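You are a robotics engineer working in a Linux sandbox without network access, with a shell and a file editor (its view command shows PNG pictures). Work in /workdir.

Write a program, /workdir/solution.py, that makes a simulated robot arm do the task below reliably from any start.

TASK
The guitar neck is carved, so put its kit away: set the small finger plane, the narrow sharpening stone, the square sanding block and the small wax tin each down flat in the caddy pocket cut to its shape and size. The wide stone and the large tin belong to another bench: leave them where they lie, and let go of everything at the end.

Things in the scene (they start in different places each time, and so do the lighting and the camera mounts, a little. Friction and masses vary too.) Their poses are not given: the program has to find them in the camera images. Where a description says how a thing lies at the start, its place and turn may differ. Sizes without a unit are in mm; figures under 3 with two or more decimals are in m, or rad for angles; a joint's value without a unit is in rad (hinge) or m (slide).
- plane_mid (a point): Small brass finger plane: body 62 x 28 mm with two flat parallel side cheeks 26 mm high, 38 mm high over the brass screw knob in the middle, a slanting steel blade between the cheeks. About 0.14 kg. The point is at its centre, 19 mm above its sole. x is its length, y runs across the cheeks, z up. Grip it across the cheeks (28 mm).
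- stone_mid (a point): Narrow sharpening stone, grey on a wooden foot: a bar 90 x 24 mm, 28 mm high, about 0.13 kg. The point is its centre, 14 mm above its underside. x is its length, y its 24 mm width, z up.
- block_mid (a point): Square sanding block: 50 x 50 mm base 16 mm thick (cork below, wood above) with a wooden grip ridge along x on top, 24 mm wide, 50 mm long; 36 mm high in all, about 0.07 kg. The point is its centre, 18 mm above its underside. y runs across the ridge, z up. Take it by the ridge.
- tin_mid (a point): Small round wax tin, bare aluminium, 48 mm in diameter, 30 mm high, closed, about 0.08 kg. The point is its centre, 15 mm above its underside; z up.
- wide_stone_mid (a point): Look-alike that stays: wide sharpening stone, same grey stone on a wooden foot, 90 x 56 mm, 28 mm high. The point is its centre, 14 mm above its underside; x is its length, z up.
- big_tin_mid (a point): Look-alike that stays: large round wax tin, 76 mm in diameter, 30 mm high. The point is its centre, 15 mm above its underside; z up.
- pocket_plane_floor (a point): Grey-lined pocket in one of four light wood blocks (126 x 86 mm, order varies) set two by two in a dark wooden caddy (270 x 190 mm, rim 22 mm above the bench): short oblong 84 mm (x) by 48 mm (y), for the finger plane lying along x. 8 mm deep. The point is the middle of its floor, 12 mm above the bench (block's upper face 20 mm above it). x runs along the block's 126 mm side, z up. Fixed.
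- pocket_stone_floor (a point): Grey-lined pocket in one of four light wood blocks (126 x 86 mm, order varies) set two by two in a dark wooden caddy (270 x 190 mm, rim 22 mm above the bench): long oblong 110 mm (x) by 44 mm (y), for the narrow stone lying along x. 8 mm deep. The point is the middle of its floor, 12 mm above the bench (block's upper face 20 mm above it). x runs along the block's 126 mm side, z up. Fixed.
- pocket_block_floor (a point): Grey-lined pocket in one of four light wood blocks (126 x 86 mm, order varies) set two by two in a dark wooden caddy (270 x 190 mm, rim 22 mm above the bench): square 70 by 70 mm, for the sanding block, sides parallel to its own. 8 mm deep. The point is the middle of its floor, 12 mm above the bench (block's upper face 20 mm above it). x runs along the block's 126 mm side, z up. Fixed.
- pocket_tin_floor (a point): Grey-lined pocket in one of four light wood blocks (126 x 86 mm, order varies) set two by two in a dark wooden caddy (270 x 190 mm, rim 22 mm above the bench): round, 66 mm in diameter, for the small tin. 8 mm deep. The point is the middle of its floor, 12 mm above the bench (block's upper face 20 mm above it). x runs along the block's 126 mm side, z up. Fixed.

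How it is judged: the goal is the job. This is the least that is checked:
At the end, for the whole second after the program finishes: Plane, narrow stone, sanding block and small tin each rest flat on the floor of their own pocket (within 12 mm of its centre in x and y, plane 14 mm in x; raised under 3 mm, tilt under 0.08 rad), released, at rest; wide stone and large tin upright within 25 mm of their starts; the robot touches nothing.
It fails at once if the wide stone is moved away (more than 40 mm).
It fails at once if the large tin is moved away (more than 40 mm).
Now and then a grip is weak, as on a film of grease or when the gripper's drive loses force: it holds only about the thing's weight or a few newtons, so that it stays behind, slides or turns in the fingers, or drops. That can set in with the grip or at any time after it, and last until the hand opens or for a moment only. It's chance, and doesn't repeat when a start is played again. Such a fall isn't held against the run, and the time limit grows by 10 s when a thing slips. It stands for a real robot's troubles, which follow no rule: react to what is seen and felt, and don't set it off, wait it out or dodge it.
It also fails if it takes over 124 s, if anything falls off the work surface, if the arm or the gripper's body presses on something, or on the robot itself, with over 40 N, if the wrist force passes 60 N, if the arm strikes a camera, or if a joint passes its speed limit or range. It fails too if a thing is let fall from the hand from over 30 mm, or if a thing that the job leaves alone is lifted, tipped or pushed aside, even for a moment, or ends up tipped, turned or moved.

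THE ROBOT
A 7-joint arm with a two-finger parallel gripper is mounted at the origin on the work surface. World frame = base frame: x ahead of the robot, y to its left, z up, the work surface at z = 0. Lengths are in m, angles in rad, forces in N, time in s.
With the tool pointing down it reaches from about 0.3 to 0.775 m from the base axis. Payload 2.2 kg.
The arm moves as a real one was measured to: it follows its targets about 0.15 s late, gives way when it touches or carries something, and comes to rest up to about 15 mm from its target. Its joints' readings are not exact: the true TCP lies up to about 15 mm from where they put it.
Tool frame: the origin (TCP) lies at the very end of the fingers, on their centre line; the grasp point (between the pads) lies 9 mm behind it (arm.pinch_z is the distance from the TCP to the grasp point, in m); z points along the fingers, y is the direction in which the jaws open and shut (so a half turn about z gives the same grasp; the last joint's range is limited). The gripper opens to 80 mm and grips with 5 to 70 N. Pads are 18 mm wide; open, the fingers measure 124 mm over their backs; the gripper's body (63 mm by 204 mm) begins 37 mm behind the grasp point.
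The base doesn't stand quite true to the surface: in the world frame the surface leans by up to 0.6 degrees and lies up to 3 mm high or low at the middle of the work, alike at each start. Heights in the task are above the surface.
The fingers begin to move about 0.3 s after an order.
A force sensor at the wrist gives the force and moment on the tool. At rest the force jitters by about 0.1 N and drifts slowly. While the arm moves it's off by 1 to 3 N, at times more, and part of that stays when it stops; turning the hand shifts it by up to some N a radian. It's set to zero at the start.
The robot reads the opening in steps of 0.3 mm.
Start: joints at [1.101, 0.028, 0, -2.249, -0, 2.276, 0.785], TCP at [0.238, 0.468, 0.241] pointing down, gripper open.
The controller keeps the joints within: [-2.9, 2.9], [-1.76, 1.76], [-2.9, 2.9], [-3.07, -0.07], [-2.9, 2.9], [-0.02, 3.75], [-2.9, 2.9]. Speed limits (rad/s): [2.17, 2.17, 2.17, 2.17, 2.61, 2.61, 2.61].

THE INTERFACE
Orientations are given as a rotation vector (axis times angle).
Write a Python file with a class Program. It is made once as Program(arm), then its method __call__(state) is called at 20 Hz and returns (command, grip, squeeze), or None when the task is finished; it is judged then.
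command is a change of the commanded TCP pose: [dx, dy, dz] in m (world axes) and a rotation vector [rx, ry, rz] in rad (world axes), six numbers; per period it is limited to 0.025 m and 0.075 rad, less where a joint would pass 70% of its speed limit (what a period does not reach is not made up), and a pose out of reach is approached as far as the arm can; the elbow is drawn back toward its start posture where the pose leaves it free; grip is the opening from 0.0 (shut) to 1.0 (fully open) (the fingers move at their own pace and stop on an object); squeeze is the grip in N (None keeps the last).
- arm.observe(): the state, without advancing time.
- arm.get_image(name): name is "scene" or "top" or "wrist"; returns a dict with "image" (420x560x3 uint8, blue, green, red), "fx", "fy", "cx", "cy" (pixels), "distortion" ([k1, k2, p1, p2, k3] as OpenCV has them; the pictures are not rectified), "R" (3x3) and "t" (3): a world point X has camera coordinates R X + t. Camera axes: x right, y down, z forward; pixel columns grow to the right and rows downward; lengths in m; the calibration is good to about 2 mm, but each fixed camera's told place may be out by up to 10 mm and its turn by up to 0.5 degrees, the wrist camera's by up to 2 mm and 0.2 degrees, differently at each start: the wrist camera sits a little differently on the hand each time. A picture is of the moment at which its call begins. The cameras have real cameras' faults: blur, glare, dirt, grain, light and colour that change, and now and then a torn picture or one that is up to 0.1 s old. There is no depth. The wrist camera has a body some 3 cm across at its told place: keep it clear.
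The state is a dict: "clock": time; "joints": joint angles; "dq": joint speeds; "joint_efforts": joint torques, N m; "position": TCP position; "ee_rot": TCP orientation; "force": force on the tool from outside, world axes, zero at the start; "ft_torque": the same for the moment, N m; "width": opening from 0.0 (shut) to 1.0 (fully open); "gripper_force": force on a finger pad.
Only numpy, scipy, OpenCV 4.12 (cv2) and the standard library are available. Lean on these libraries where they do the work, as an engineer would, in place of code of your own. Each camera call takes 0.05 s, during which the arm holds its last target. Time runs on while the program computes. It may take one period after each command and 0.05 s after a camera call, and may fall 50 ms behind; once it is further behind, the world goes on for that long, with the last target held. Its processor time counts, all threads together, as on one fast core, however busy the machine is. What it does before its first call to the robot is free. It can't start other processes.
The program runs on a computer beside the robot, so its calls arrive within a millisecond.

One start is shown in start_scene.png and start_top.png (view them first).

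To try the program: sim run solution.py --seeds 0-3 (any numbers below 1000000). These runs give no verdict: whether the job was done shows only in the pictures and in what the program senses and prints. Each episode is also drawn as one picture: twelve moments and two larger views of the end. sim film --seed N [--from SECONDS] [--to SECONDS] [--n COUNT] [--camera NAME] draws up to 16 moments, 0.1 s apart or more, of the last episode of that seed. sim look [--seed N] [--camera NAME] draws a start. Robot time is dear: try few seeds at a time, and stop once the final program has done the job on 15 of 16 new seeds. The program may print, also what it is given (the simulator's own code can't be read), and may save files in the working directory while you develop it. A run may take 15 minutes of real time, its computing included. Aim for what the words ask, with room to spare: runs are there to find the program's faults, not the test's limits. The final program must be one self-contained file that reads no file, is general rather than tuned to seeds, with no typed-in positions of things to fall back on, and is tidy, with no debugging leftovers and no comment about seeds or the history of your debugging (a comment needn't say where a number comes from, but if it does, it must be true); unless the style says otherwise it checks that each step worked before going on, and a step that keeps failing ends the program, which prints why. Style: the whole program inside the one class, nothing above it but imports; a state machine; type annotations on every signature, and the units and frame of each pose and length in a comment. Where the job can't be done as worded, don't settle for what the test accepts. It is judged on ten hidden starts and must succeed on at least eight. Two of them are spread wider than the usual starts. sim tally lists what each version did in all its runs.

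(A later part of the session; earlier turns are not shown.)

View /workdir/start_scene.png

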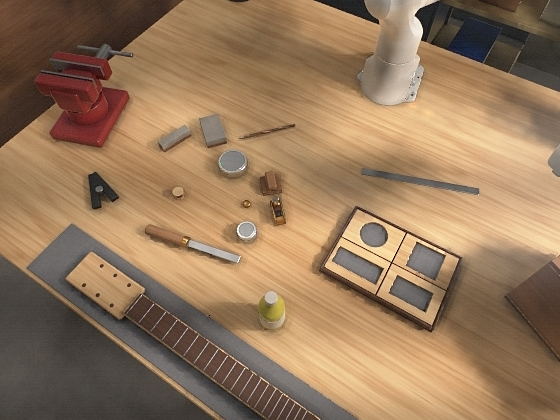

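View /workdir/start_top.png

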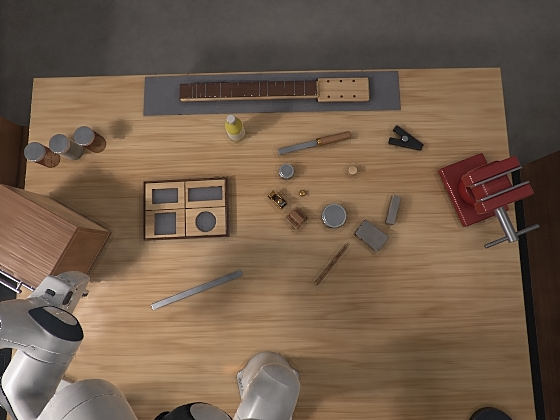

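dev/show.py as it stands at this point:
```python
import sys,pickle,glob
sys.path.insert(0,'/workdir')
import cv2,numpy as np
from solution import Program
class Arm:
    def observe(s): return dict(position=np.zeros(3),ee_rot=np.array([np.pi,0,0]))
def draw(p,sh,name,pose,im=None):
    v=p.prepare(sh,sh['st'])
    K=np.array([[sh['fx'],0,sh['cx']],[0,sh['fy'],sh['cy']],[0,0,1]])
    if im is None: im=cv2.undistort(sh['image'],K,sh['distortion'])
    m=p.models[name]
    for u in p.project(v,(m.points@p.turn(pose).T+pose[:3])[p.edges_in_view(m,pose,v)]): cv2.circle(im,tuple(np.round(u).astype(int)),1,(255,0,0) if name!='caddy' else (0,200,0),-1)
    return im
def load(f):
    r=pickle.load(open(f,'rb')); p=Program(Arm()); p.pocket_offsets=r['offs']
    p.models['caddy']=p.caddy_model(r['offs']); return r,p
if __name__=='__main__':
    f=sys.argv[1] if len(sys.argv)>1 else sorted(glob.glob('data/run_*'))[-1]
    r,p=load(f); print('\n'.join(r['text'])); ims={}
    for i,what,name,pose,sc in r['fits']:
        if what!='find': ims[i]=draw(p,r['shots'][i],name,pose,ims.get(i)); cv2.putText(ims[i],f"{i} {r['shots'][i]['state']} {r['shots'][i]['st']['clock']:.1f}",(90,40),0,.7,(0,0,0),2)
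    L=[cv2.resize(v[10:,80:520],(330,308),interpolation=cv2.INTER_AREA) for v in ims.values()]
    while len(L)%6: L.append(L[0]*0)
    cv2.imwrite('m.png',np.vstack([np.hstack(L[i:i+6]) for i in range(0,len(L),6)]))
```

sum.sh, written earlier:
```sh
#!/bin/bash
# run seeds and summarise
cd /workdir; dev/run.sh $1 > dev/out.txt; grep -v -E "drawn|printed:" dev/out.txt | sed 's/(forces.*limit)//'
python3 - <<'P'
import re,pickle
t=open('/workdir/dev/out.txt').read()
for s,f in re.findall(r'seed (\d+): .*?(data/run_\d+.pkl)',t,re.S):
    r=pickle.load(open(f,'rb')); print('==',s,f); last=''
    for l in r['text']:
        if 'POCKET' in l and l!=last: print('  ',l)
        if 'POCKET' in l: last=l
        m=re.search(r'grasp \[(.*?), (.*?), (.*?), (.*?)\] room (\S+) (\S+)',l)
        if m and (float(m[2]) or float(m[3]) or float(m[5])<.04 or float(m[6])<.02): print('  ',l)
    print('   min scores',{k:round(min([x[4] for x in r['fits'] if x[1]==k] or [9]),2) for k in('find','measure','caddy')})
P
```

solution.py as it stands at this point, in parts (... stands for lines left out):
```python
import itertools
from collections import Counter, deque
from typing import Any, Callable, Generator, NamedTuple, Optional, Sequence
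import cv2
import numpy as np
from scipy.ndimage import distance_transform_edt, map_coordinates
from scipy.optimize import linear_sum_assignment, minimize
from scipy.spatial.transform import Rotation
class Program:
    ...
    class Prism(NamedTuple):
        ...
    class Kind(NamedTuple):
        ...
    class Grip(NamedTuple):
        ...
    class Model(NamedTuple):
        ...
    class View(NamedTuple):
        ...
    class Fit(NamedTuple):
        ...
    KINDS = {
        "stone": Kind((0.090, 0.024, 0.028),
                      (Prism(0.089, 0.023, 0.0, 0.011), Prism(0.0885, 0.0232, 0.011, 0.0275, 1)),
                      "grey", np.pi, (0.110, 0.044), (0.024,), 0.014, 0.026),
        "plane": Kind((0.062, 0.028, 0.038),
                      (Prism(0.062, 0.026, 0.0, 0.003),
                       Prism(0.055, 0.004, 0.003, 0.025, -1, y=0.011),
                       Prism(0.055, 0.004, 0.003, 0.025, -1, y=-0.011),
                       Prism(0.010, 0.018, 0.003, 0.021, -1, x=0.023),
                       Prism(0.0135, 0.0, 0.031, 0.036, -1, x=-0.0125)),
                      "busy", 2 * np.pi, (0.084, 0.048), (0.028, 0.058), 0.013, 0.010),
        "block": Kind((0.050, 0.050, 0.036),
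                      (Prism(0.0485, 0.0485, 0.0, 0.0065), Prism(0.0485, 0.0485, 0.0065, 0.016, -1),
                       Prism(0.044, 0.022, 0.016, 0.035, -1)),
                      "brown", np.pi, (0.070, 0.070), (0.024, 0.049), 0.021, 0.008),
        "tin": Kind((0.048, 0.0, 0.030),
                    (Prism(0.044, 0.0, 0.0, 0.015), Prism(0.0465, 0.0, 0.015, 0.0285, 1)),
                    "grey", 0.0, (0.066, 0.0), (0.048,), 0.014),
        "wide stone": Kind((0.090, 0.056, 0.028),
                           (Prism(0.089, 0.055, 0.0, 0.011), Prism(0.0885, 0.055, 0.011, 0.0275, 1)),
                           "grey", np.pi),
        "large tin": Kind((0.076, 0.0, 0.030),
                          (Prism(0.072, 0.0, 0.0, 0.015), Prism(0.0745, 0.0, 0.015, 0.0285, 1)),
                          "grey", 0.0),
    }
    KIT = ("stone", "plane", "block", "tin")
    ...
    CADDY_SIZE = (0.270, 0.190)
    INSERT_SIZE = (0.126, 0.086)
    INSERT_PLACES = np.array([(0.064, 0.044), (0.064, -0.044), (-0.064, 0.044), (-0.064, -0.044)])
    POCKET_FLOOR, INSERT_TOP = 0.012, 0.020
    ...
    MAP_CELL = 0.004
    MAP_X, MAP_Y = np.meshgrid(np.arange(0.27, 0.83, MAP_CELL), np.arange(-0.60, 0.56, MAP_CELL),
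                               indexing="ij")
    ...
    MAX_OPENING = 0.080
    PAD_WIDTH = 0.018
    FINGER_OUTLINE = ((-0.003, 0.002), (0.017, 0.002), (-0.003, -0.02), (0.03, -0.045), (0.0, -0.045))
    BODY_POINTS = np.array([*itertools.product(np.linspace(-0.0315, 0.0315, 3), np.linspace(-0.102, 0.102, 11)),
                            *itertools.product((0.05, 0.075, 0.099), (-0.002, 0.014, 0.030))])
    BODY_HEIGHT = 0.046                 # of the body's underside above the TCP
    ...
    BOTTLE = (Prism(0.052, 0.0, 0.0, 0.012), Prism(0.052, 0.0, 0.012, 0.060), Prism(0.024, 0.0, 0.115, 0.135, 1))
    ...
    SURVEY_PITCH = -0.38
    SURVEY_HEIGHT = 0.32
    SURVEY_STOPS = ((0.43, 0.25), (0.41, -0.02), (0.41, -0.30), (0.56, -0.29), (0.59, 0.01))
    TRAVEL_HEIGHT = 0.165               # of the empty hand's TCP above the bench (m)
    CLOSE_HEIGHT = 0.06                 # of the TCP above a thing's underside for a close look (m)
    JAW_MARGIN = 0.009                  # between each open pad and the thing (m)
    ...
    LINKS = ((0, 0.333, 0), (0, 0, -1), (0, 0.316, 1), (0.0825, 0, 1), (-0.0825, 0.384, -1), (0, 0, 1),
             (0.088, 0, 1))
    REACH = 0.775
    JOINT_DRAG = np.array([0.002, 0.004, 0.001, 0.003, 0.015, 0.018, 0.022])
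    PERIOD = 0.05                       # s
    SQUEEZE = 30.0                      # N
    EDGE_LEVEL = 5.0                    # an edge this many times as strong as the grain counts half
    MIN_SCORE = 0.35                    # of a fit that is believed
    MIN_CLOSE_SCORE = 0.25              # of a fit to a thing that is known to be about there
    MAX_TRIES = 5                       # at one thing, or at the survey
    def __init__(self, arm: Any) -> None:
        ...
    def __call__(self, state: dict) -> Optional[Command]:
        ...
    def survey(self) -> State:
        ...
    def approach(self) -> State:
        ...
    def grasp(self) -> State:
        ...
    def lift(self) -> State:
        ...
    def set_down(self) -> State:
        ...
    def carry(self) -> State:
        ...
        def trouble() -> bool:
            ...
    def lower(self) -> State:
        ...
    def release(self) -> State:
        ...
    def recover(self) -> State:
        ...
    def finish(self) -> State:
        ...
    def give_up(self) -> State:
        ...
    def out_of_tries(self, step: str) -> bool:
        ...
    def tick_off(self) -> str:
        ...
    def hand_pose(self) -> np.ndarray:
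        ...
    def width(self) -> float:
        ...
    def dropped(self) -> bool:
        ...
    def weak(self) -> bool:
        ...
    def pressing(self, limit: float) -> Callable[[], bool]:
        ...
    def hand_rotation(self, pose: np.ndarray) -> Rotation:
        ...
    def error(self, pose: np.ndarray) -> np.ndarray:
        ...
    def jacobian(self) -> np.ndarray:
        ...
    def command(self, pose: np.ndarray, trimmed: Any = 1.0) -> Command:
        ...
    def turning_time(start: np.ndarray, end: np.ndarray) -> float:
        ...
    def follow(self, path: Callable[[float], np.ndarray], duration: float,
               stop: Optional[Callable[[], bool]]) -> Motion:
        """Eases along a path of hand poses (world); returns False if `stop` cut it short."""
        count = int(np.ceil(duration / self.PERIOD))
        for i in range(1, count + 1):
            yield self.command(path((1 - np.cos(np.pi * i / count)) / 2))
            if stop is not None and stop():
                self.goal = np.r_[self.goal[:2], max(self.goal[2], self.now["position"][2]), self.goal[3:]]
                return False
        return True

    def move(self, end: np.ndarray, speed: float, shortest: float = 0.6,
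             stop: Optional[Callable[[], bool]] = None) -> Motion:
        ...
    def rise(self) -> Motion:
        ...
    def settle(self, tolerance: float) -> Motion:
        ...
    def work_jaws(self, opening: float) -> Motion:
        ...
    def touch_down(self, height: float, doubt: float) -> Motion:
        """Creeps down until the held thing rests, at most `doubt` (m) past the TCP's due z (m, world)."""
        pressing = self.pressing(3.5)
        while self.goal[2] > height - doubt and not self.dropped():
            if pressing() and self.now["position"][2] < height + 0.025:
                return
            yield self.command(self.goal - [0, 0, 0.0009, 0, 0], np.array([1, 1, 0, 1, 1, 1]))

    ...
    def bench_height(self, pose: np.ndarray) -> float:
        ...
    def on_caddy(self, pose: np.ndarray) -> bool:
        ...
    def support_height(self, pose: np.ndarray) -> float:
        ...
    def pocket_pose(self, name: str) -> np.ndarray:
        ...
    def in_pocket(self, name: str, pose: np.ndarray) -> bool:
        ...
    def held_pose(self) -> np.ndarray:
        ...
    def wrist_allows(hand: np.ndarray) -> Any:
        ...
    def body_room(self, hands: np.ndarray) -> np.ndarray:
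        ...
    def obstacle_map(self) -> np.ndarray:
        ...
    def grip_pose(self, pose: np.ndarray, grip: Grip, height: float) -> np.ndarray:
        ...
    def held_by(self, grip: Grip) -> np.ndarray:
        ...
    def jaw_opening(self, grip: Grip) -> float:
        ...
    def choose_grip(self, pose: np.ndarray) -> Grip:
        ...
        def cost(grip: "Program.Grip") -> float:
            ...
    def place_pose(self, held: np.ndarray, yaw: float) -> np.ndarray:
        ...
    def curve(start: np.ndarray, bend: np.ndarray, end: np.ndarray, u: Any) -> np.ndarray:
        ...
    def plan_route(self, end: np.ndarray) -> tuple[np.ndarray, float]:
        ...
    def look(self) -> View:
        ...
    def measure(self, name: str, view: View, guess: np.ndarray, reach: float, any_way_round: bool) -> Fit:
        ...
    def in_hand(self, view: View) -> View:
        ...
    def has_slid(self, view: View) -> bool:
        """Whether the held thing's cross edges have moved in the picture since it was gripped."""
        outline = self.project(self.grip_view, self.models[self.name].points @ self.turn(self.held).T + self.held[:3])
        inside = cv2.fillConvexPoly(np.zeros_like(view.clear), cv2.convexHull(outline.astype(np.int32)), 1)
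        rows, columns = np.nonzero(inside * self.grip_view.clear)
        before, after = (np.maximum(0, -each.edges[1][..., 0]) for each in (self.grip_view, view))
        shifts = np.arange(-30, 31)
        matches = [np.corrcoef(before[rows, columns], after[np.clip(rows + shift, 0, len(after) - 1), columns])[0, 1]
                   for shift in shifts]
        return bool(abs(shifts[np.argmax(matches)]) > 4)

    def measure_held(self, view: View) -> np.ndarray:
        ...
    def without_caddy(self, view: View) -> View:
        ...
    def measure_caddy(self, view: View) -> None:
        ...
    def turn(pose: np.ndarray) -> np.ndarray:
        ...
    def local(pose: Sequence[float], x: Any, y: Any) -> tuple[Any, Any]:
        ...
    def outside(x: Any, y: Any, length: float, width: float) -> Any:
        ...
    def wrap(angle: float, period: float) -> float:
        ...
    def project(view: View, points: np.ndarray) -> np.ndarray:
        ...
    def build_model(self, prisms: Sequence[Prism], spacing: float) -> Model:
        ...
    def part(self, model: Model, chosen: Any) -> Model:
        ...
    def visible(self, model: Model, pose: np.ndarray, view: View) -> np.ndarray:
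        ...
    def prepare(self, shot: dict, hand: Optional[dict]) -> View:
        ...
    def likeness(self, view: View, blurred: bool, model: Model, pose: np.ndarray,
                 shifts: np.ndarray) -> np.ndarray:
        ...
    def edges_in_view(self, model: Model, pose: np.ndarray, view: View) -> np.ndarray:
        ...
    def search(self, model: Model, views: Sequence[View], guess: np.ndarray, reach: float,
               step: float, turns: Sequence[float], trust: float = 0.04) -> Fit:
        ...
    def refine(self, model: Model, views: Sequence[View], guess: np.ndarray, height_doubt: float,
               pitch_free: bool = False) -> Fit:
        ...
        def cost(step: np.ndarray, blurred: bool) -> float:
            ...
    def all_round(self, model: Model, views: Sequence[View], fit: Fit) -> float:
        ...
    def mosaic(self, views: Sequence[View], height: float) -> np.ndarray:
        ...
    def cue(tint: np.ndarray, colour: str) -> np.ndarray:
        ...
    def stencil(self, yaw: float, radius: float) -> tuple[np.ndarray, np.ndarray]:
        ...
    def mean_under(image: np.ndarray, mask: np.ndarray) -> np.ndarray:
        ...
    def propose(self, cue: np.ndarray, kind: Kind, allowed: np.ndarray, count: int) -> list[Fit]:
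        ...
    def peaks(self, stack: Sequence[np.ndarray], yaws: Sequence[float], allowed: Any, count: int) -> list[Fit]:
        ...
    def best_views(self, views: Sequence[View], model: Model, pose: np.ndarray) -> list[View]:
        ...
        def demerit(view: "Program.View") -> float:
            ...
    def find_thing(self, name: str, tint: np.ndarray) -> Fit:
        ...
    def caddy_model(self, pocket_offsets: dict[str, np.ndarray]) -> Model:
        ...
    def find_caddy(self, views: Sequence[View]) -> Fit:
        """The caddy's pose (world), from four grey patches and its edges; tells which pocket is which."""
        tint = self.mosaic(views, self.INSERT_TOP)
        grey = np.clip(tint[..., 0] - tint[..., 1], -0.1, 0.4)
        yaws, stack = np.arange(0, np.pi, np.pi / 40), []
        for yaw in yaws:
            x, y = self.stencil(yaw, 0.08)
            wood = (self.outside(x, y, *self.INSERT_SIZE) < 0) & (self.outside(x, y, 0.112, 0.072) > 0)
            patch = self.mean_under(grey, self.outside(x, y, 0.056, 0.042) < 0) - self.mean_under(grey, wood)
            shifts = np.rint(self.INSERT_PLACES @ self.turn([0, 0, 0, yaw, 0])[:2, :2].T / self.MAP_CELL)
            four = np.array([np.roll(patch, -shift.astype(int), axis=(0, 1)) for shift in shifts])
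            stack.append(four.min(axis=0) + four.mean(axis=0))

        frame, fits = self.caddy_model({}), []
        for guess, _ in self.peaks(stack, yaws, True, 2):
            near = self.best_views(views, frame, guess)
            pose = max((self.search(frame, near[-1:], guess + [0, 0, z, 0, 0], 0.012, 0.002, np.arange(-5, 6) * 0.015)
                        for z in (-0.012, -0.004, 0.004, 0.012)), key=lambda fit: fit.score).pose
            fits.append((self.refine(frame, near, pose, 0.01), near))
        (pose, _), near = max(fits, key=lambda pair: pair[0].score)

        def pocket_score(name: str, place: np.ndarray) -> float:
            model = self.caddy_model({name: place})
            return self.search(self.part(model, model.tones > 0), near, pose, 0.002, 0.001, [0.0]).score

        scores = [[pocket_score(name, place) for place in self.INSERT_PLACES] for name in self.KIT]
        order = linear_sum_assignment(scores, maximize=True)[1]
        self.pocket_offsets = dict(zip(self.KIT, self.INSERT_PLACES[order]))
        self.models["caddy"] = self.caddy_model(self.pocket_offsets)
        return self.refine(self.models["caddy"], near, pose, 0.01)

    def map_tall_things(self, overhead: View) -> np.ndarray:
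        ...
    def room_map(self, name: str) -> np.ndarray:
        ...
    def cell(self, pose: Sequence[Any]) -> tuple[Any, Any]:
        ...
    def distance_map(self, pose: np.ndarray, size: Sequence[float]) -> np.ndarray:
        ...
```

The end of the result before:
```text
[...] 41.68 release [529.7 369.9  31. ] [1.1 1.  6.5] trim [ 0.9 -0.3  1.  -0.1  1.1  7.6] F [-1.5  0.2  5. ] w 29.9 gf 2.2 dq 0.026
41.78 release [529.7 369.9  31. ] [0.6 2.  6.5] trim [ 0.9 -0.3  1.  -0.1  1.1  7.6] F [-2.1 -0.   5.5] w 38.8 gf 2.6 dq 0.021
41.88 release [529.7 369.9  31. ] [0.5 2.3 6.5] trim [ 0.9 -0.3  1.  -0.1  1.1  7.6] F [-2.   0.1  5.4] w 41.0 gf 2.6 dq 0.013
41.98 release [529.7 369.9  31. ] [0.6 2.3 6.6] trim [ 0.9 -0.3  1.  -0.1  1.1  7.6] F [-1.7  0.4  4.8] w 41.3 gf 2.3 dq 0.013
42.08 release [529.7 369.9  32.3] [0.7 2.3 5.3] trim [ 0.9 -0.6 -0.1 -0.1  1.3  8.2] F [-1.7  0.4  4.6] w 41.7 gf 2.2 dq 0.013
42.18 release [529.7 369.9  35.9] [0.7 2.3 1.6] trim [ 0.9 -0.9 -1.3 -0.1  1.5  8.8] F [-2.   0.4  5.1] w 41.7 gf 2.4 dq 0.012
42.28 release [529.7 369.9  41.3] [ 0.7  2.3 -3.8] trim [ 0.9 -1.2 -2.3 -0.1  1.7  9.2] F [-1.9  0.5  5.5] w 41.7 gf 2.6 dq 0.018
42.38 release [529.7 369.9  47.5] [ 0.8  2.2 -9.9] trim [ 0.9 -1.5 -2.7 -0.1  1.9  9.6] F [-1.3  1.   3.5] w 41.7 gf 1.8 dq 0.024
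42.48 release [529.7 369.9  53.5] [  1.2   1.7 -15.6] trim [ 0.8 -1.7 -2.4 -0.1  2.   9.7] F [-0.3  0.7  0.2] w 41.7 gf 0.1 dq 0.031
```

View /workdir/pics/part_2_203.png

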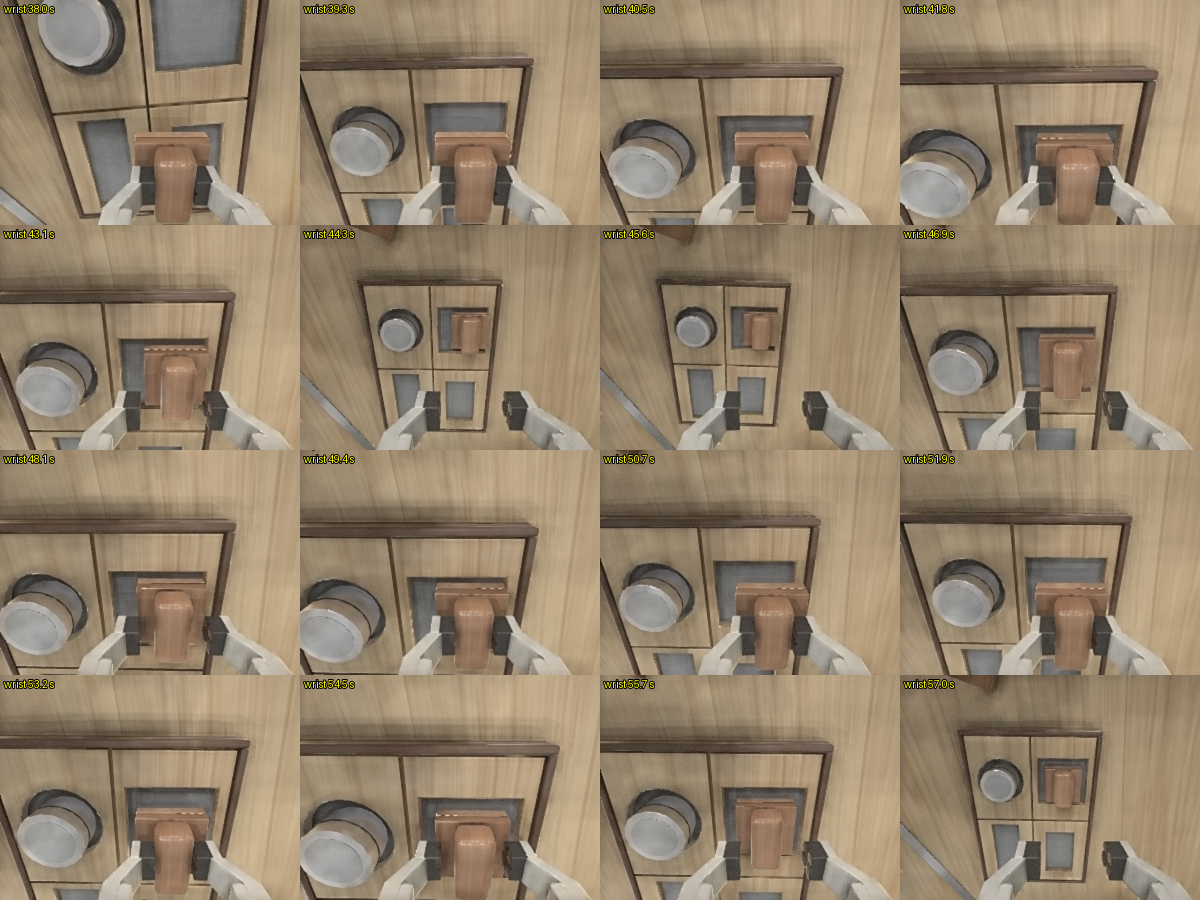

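```bash
cd /workdir && python3 - <<'E'
exec(open('dev/ed.py').read())
rep('''            if pressing() and self.now["position"][2] < height + 0.025:
                return
''','''            if pressing() and self.now["position"][2] < height + 0.025:
                self.ease_off()
                return
''')
rep('''                self.goal = np.r_[self.goal[:2], max(self.goal[2], self.now["position"][2]), self.goal[3:]]
                return False
        return True
''','''                self.ease_off()
                return False
        return True

    def ease_off(self) -> None:
        """Brings the goal up to the hand's height, so that the hand doesn't go on pressing down."""
        self.goal = np.r_[self.goal[:2], max(self.goal[2], self.now["position"][2]), self.goal[3:]]
''')
rep("(0.024, 0.049), 0.021","(0.024, 0.049), 0.0235")
rep('''        outline = self.project(self.grip_view, self.models[self.name].points @ self.turn(self.held).T + self.held[:3])
''','''        points = self.models[self.name].points @ self.turn(self.held).T + self.held[:3]
        outline = self.project(self.grip_view, points)
''')
rep('''        matches = [np.corrcoef(before[rows, columns], after[np.clip(rows + shift, 0, len(after) - 1), columns])[0, 1]
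                   for shift in shifts]
''','''        shifted = after[np.clip(rows + shifts[:, None], 0, len(after) - 1), columns]
        matches = np.corrcoef(before[rows, columns], shifted)[0, 1:]
''')
rep('''            pose = max((self.search(frame, near[-1:], guess + [0, 0, z, 0, 0], 0.012, 0.002, np.arange(-5, 6) * 0.015)
''','''            pose = max((self.search(frame, near[-1:], guess + [0, 0, z, 0, 0], 0.012, 0.002, turns)
''')
rep("frame, fits = self.caddy_model({}), []","frame, turns, fits = self.caddy_model({}), np.arange(-5, 6) * 0.015, []")
save()
E
dev/sum.sh 203,204; f=$(grep -o 'data/run_[0-9]*.pkl' dev/out.txt | head -1); python3 dev/show.py $f | grep -E -- '-> (release|lift)' | cut -c1-130
```

```text
seed 203: ran (77.97 s, 1.77 s of it while the program computed)
  peaks : {'wrist_N': 5.3, 'joint_speed': 0.59}
    the kit is put away
    data/run_1799223610192729298.pkl {'survey': 1, 'tin': 1, 'block': 1, 'stone': 1, 'plane': 1}
seed 204: ran (82.07 s, 1.62 s of it while the program computed)
  peaks : {'wrist_N': 4.67, 'joint_speed': 0.61}
    the stone has shifted in the fingers
    the kit is put away
    data/run_1799223610144039777.pkl {'survey': 1, 'block': 1, 'plane': 1, 'tin': 1, 'stone': 1}
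2 run
== 203 data/run_1799223610192729298.pkl
   27.1    POCKET tin True [ 0.6 -1.3 -0.3] -0.1
   43.4    POCKET block True [ 4.6 -1.8  0.5] -1.5
   43.4    grasp [0.0, 0.0, 0.0, 0.024] room 0.021 0.199
   45.6    grasp [0.0, 0.0, 0.0, 0.024] room 0.022 0.199
   59.4    POCKET stone True [ 0.7 -1.6  0.1] 0.2
   76.5    POCKET plane True [-2.  -2.2  0.8] -0.6
   min scores {'find': 0.78, 'measure': 0.46, 'caddy': 0.74}
== 204 data/run_1799223610144039777.pkl
   24.6    POCKET block True [ 1.  -0.3  0.1] -1.1
   24.6    grasp [-3.142, 0.0, 0.01, 0.028] room 0.023 0.064
   26.9    grasp [3.142, 0.14, 0.005, 0.028] room 0.026 0.061
   44.0    POCKET plane True [-2.4 -2.6  0.8] -0.7
   61.5    POCKET tin True [-3.5 -2.  -0.5] 0.1
   80.6    POCKET stone True [ 0.5 -1.8  0.9] -0.4
   min scores {'find': 0.72, 'measure': 0.57, 'caddy': 0.66}
16.4 -> lift tin w=47.1 err=[-1.4  1.1  1.3 -4.1  4.3 -3.3] z=13.9 F=[-0.1 -0.  -0.2]
24.2 -> release tin w=47.1 err=[-0.3  0.1  0.   6.   6.6  6.6] z=31.5 F=[-2.  -1.5  6.2]
33.3 -> lift block w=23.5 err=[-2.4 -0.5  1.2 -3.7  1.3  1.9] z=23.2 F=[-0.4  0.3  0.7]
40.6 -> release block w=23.5 err=[-1.3 -0.6  0.   6.5  6.2 13.5] z=40.7 F=[-0.9 -0.6  3. ]
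49.9 -> lift stone w=23.5 err=[-1.9 -0.5 -0.1 -9.2  2.  -6.1] z=18.2 F=[-0.1 -0.  -0.3]
56.5 -> release stone w=23.5 err=[-0.3 -0.1  0.   3.5  1.2  9.1] z=31.7 F=[-1.1 -0.6  3.8]
66.1 -> lift plane w=27.7 err=[-2.1 -0.2  0.1 -9.3  4.2 -9.8] z=17.0 F=[-0.3  0.3  0.8]
73.6 -> release plane w=27.7 err=[-1.1  0.5  0.  -1.7  8.7  5.8] z=27.4 F=[0.2 0.6 3.2]
```

```bash
cd /workdir && python3 dev/show.py data/run_1799223610144039777.pkl | tail -16 | cut -c1-150; python3 - <<'E'
import pickle,cv2,numpy as np
r=pickle.load(open('data/run_1799223610144039777.pkl','rb'))
S=[s for s in r['shots'] if s['thing']=='stone' and s['state'] in('grasp','lift','lower')]
cv2.imwrite('m.png',np.hstack([s['image'] for s in S]))
print(min(l['gripper_force'] for l in r['log'] if l['thing']=='stone' and l['state']=='carry'))
E
```

View /workdir/m.png

```text
61.5 -> approach stone w=65.2 err=[  2.1   1.7  -2.8   8.6  -2.5 -12.1] z=172.8 F=[-0.2  0.1  0. ]
64.5    measure stone [ 423.5 -402.2    4.   141.8    0. ] 1.25
64.5    grasp [0.0, 0.0, 0.0, 0.024] room 0.132 0.094
66.1    measure stone [ 425.2 -401.5    2.1  142.2    0. ] 1.31
66.4 -> grasp stone w=42.0 err=[ -0.    0.5  -1.6 -10.1   1.1   6.6] z=65.5 F=[-0.1  0.  -0.1]
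68.6 -> lift stone w=23.5 err=[ -1.    1.3  -0.1  -5.2   5.  -16.4] z=16.6 F=[-0.4  0.6  1. ]
69.9 -> carry stone w=23.5 err=[ 0.7  0.   2.4 -6.  -3.7 -4.3] z=44.5 F=[-0.1  0.  -1.5]
75.1 -> lower stone w=23.5 err=[ 8.8  0.4 -2.9 -5.4  3.1 -5. ] z=78.7 F=[-0.5  0.6 -1.3]
75.5    caddy caddy [465.4 295.7   4.2  81.3   0. ] 0.73
75.5       in hand [  1.5   1.  -19.2  -0.1   0.5] best [  1.5   1.  -19.2  -0.1   0.5] 0.97
77.8 -> release stone w=23.5 err=[-1.  -1.1  0.   6.7  6.7 16.7] z=38.5 F=[-1.1 -0.2  2.7]
80.6    caddy caddy [466.1 293.7   5.   80.9   0. ] 0.88
80.6    POCKET stone True [ 0.5 -1.8  0.9] -0.4
80.6    measure stone [501.2 223.7  17.9  80.5   0. ] 0.82
80.6    POCKET stone True [ 0.5 -1.8  0.9] -0.4
80.6 -> end stone w=41.7 err=[ 3.2  1.8 -2.2  2.6 -2.2 -7.6] z=171.4 F=[-0.2  0.  -0.1]
11.91444844007492
```

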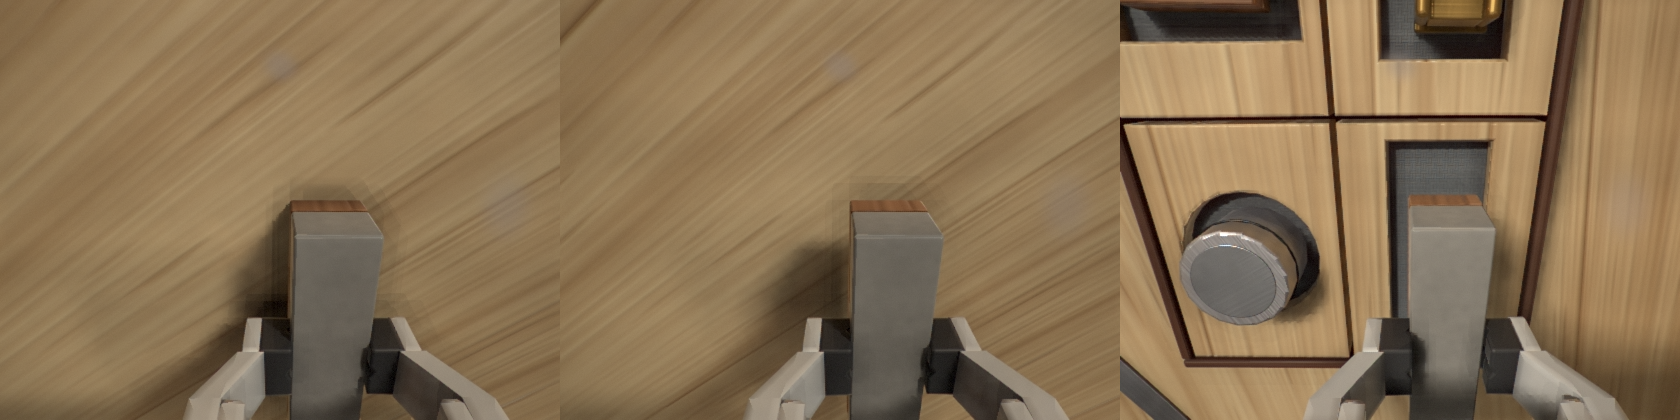

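```bash
cd /workdir && md5sum solution.py && cat > dev/ends.py <<'E'
import sys,re,cv2,numpy as np
rows=[]
for seed,f in re.findall(r'seed (\d+) drawn, picture: (\S+)',open('/workdir/dev/val.txt').read()):
    im=cv2.imread(f)
    a=cv2.resize(im[:225,:300],(600,450),interpolation=cv2.INTER_CUBIC); b=cv2.resize(im[450:675,900:],(600,450),interpolation=cv2.INTER_CUBIC)
    row=np.hstack([a,b,im[675:,:600]]); cv2.putText(row,seed,(250,40),0,1.2,(255,255,255),3); rows.append(row)
cv2.imwrite('/workdir/m.png',np.vstack(rows))
E
sim run solution.py --seeds 300-303 | tee dev/val.txt | grep -v -E "drawn|printed:" | sed 's/(forces.*limit)//'; python3 dev/ends.py
```

View /workdir/m.png

```text
f6d3da7682675ae8cfa5160ec13b4dd4  solution.py
seed 300: ran (84.06 s, 1.36 s of it while the program computed)
  peaks : {'wrist_N': 5.39, 'joint_speed': 0.57}
    the kit is put away
seed 301: ran (87.43 s, 1.53 s of it while the program computed)
  peaks : {'wrist_N': 4.92, 'joint_speed': 0.59}
    the tin is not held firmly
    the kit is put away
seed 302: ran (76.91 s, 1.71 s of it while the program computed)
  peaks : {'wrist_N': 4.43, 'joint_speed': 0.54}
    the stone has shifted in the fingers
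    the kit is put away
seed 303: ran (88.62 s, 1.57 s of it while the program computed)
  peaks : {'wrist_N': 4.28, 'joint_speed': 0.59}
    the block is not held firmly
    the block has shifted in the fingers
    the kit is put away
4 run
```

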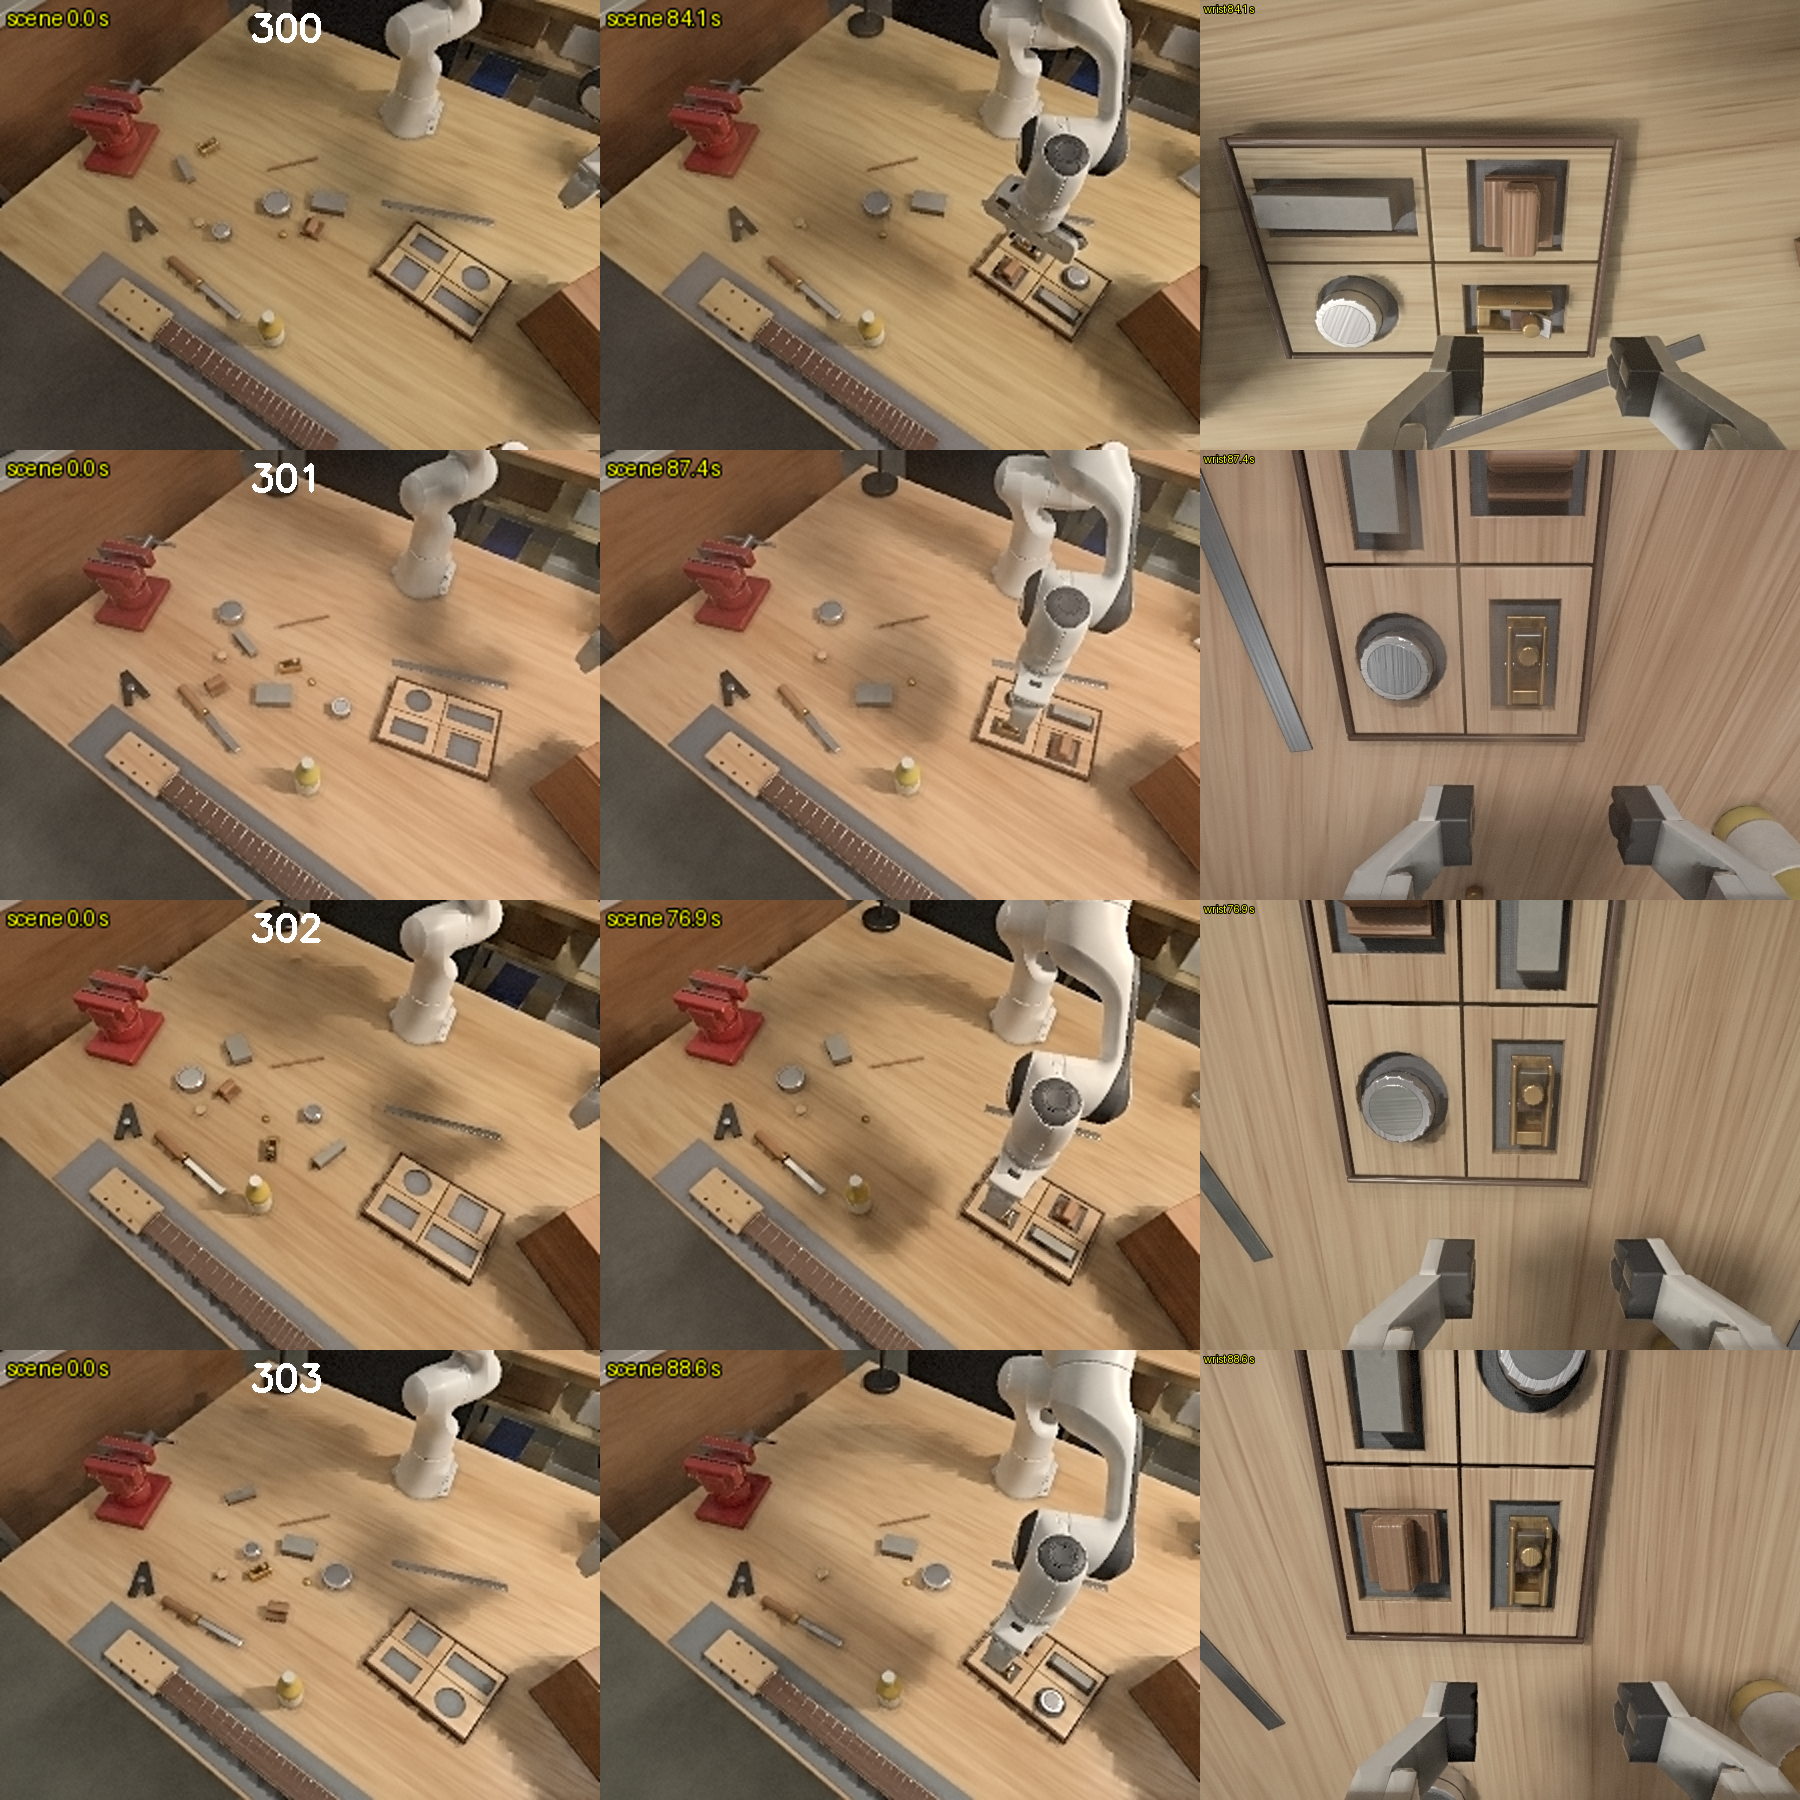

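```bash
cd /workdir && sim run solution.py --seeds 304-307 | tee dev/val.txt | grep -v -E "drawn|printed:" | sed 's/(forces.*limit)//'; python3 dev/ends.py
```

View /workdir/m.png

```text
seed 304: ran (77.83 s, 1.88 s of it while the program computed)
  peaks : {'wrist_N': 4.6, 'joint_speed': 0.59}
    the kit is put away
seed 305: ran (98.69 s, 2.39 s of it while the program computed)
  peaks : {'wrist_N': 12.82, 'joint_speed': 0.54}
    the stone is not held firmly
    the kit is put away
seed 306: ran (78.29 s, 3.04 s of it while the program computed)
  peaks : {'wrist_N': 4.71, 'joint_speed': 0.54}
    the kit is put away
seed 307: ran (79.38 s, 1.78 s of it while the program computed)
  peaks : {'wrist_N': 4.05, 'joint_speed': 0.6}
    the kit is put away
4 run
```

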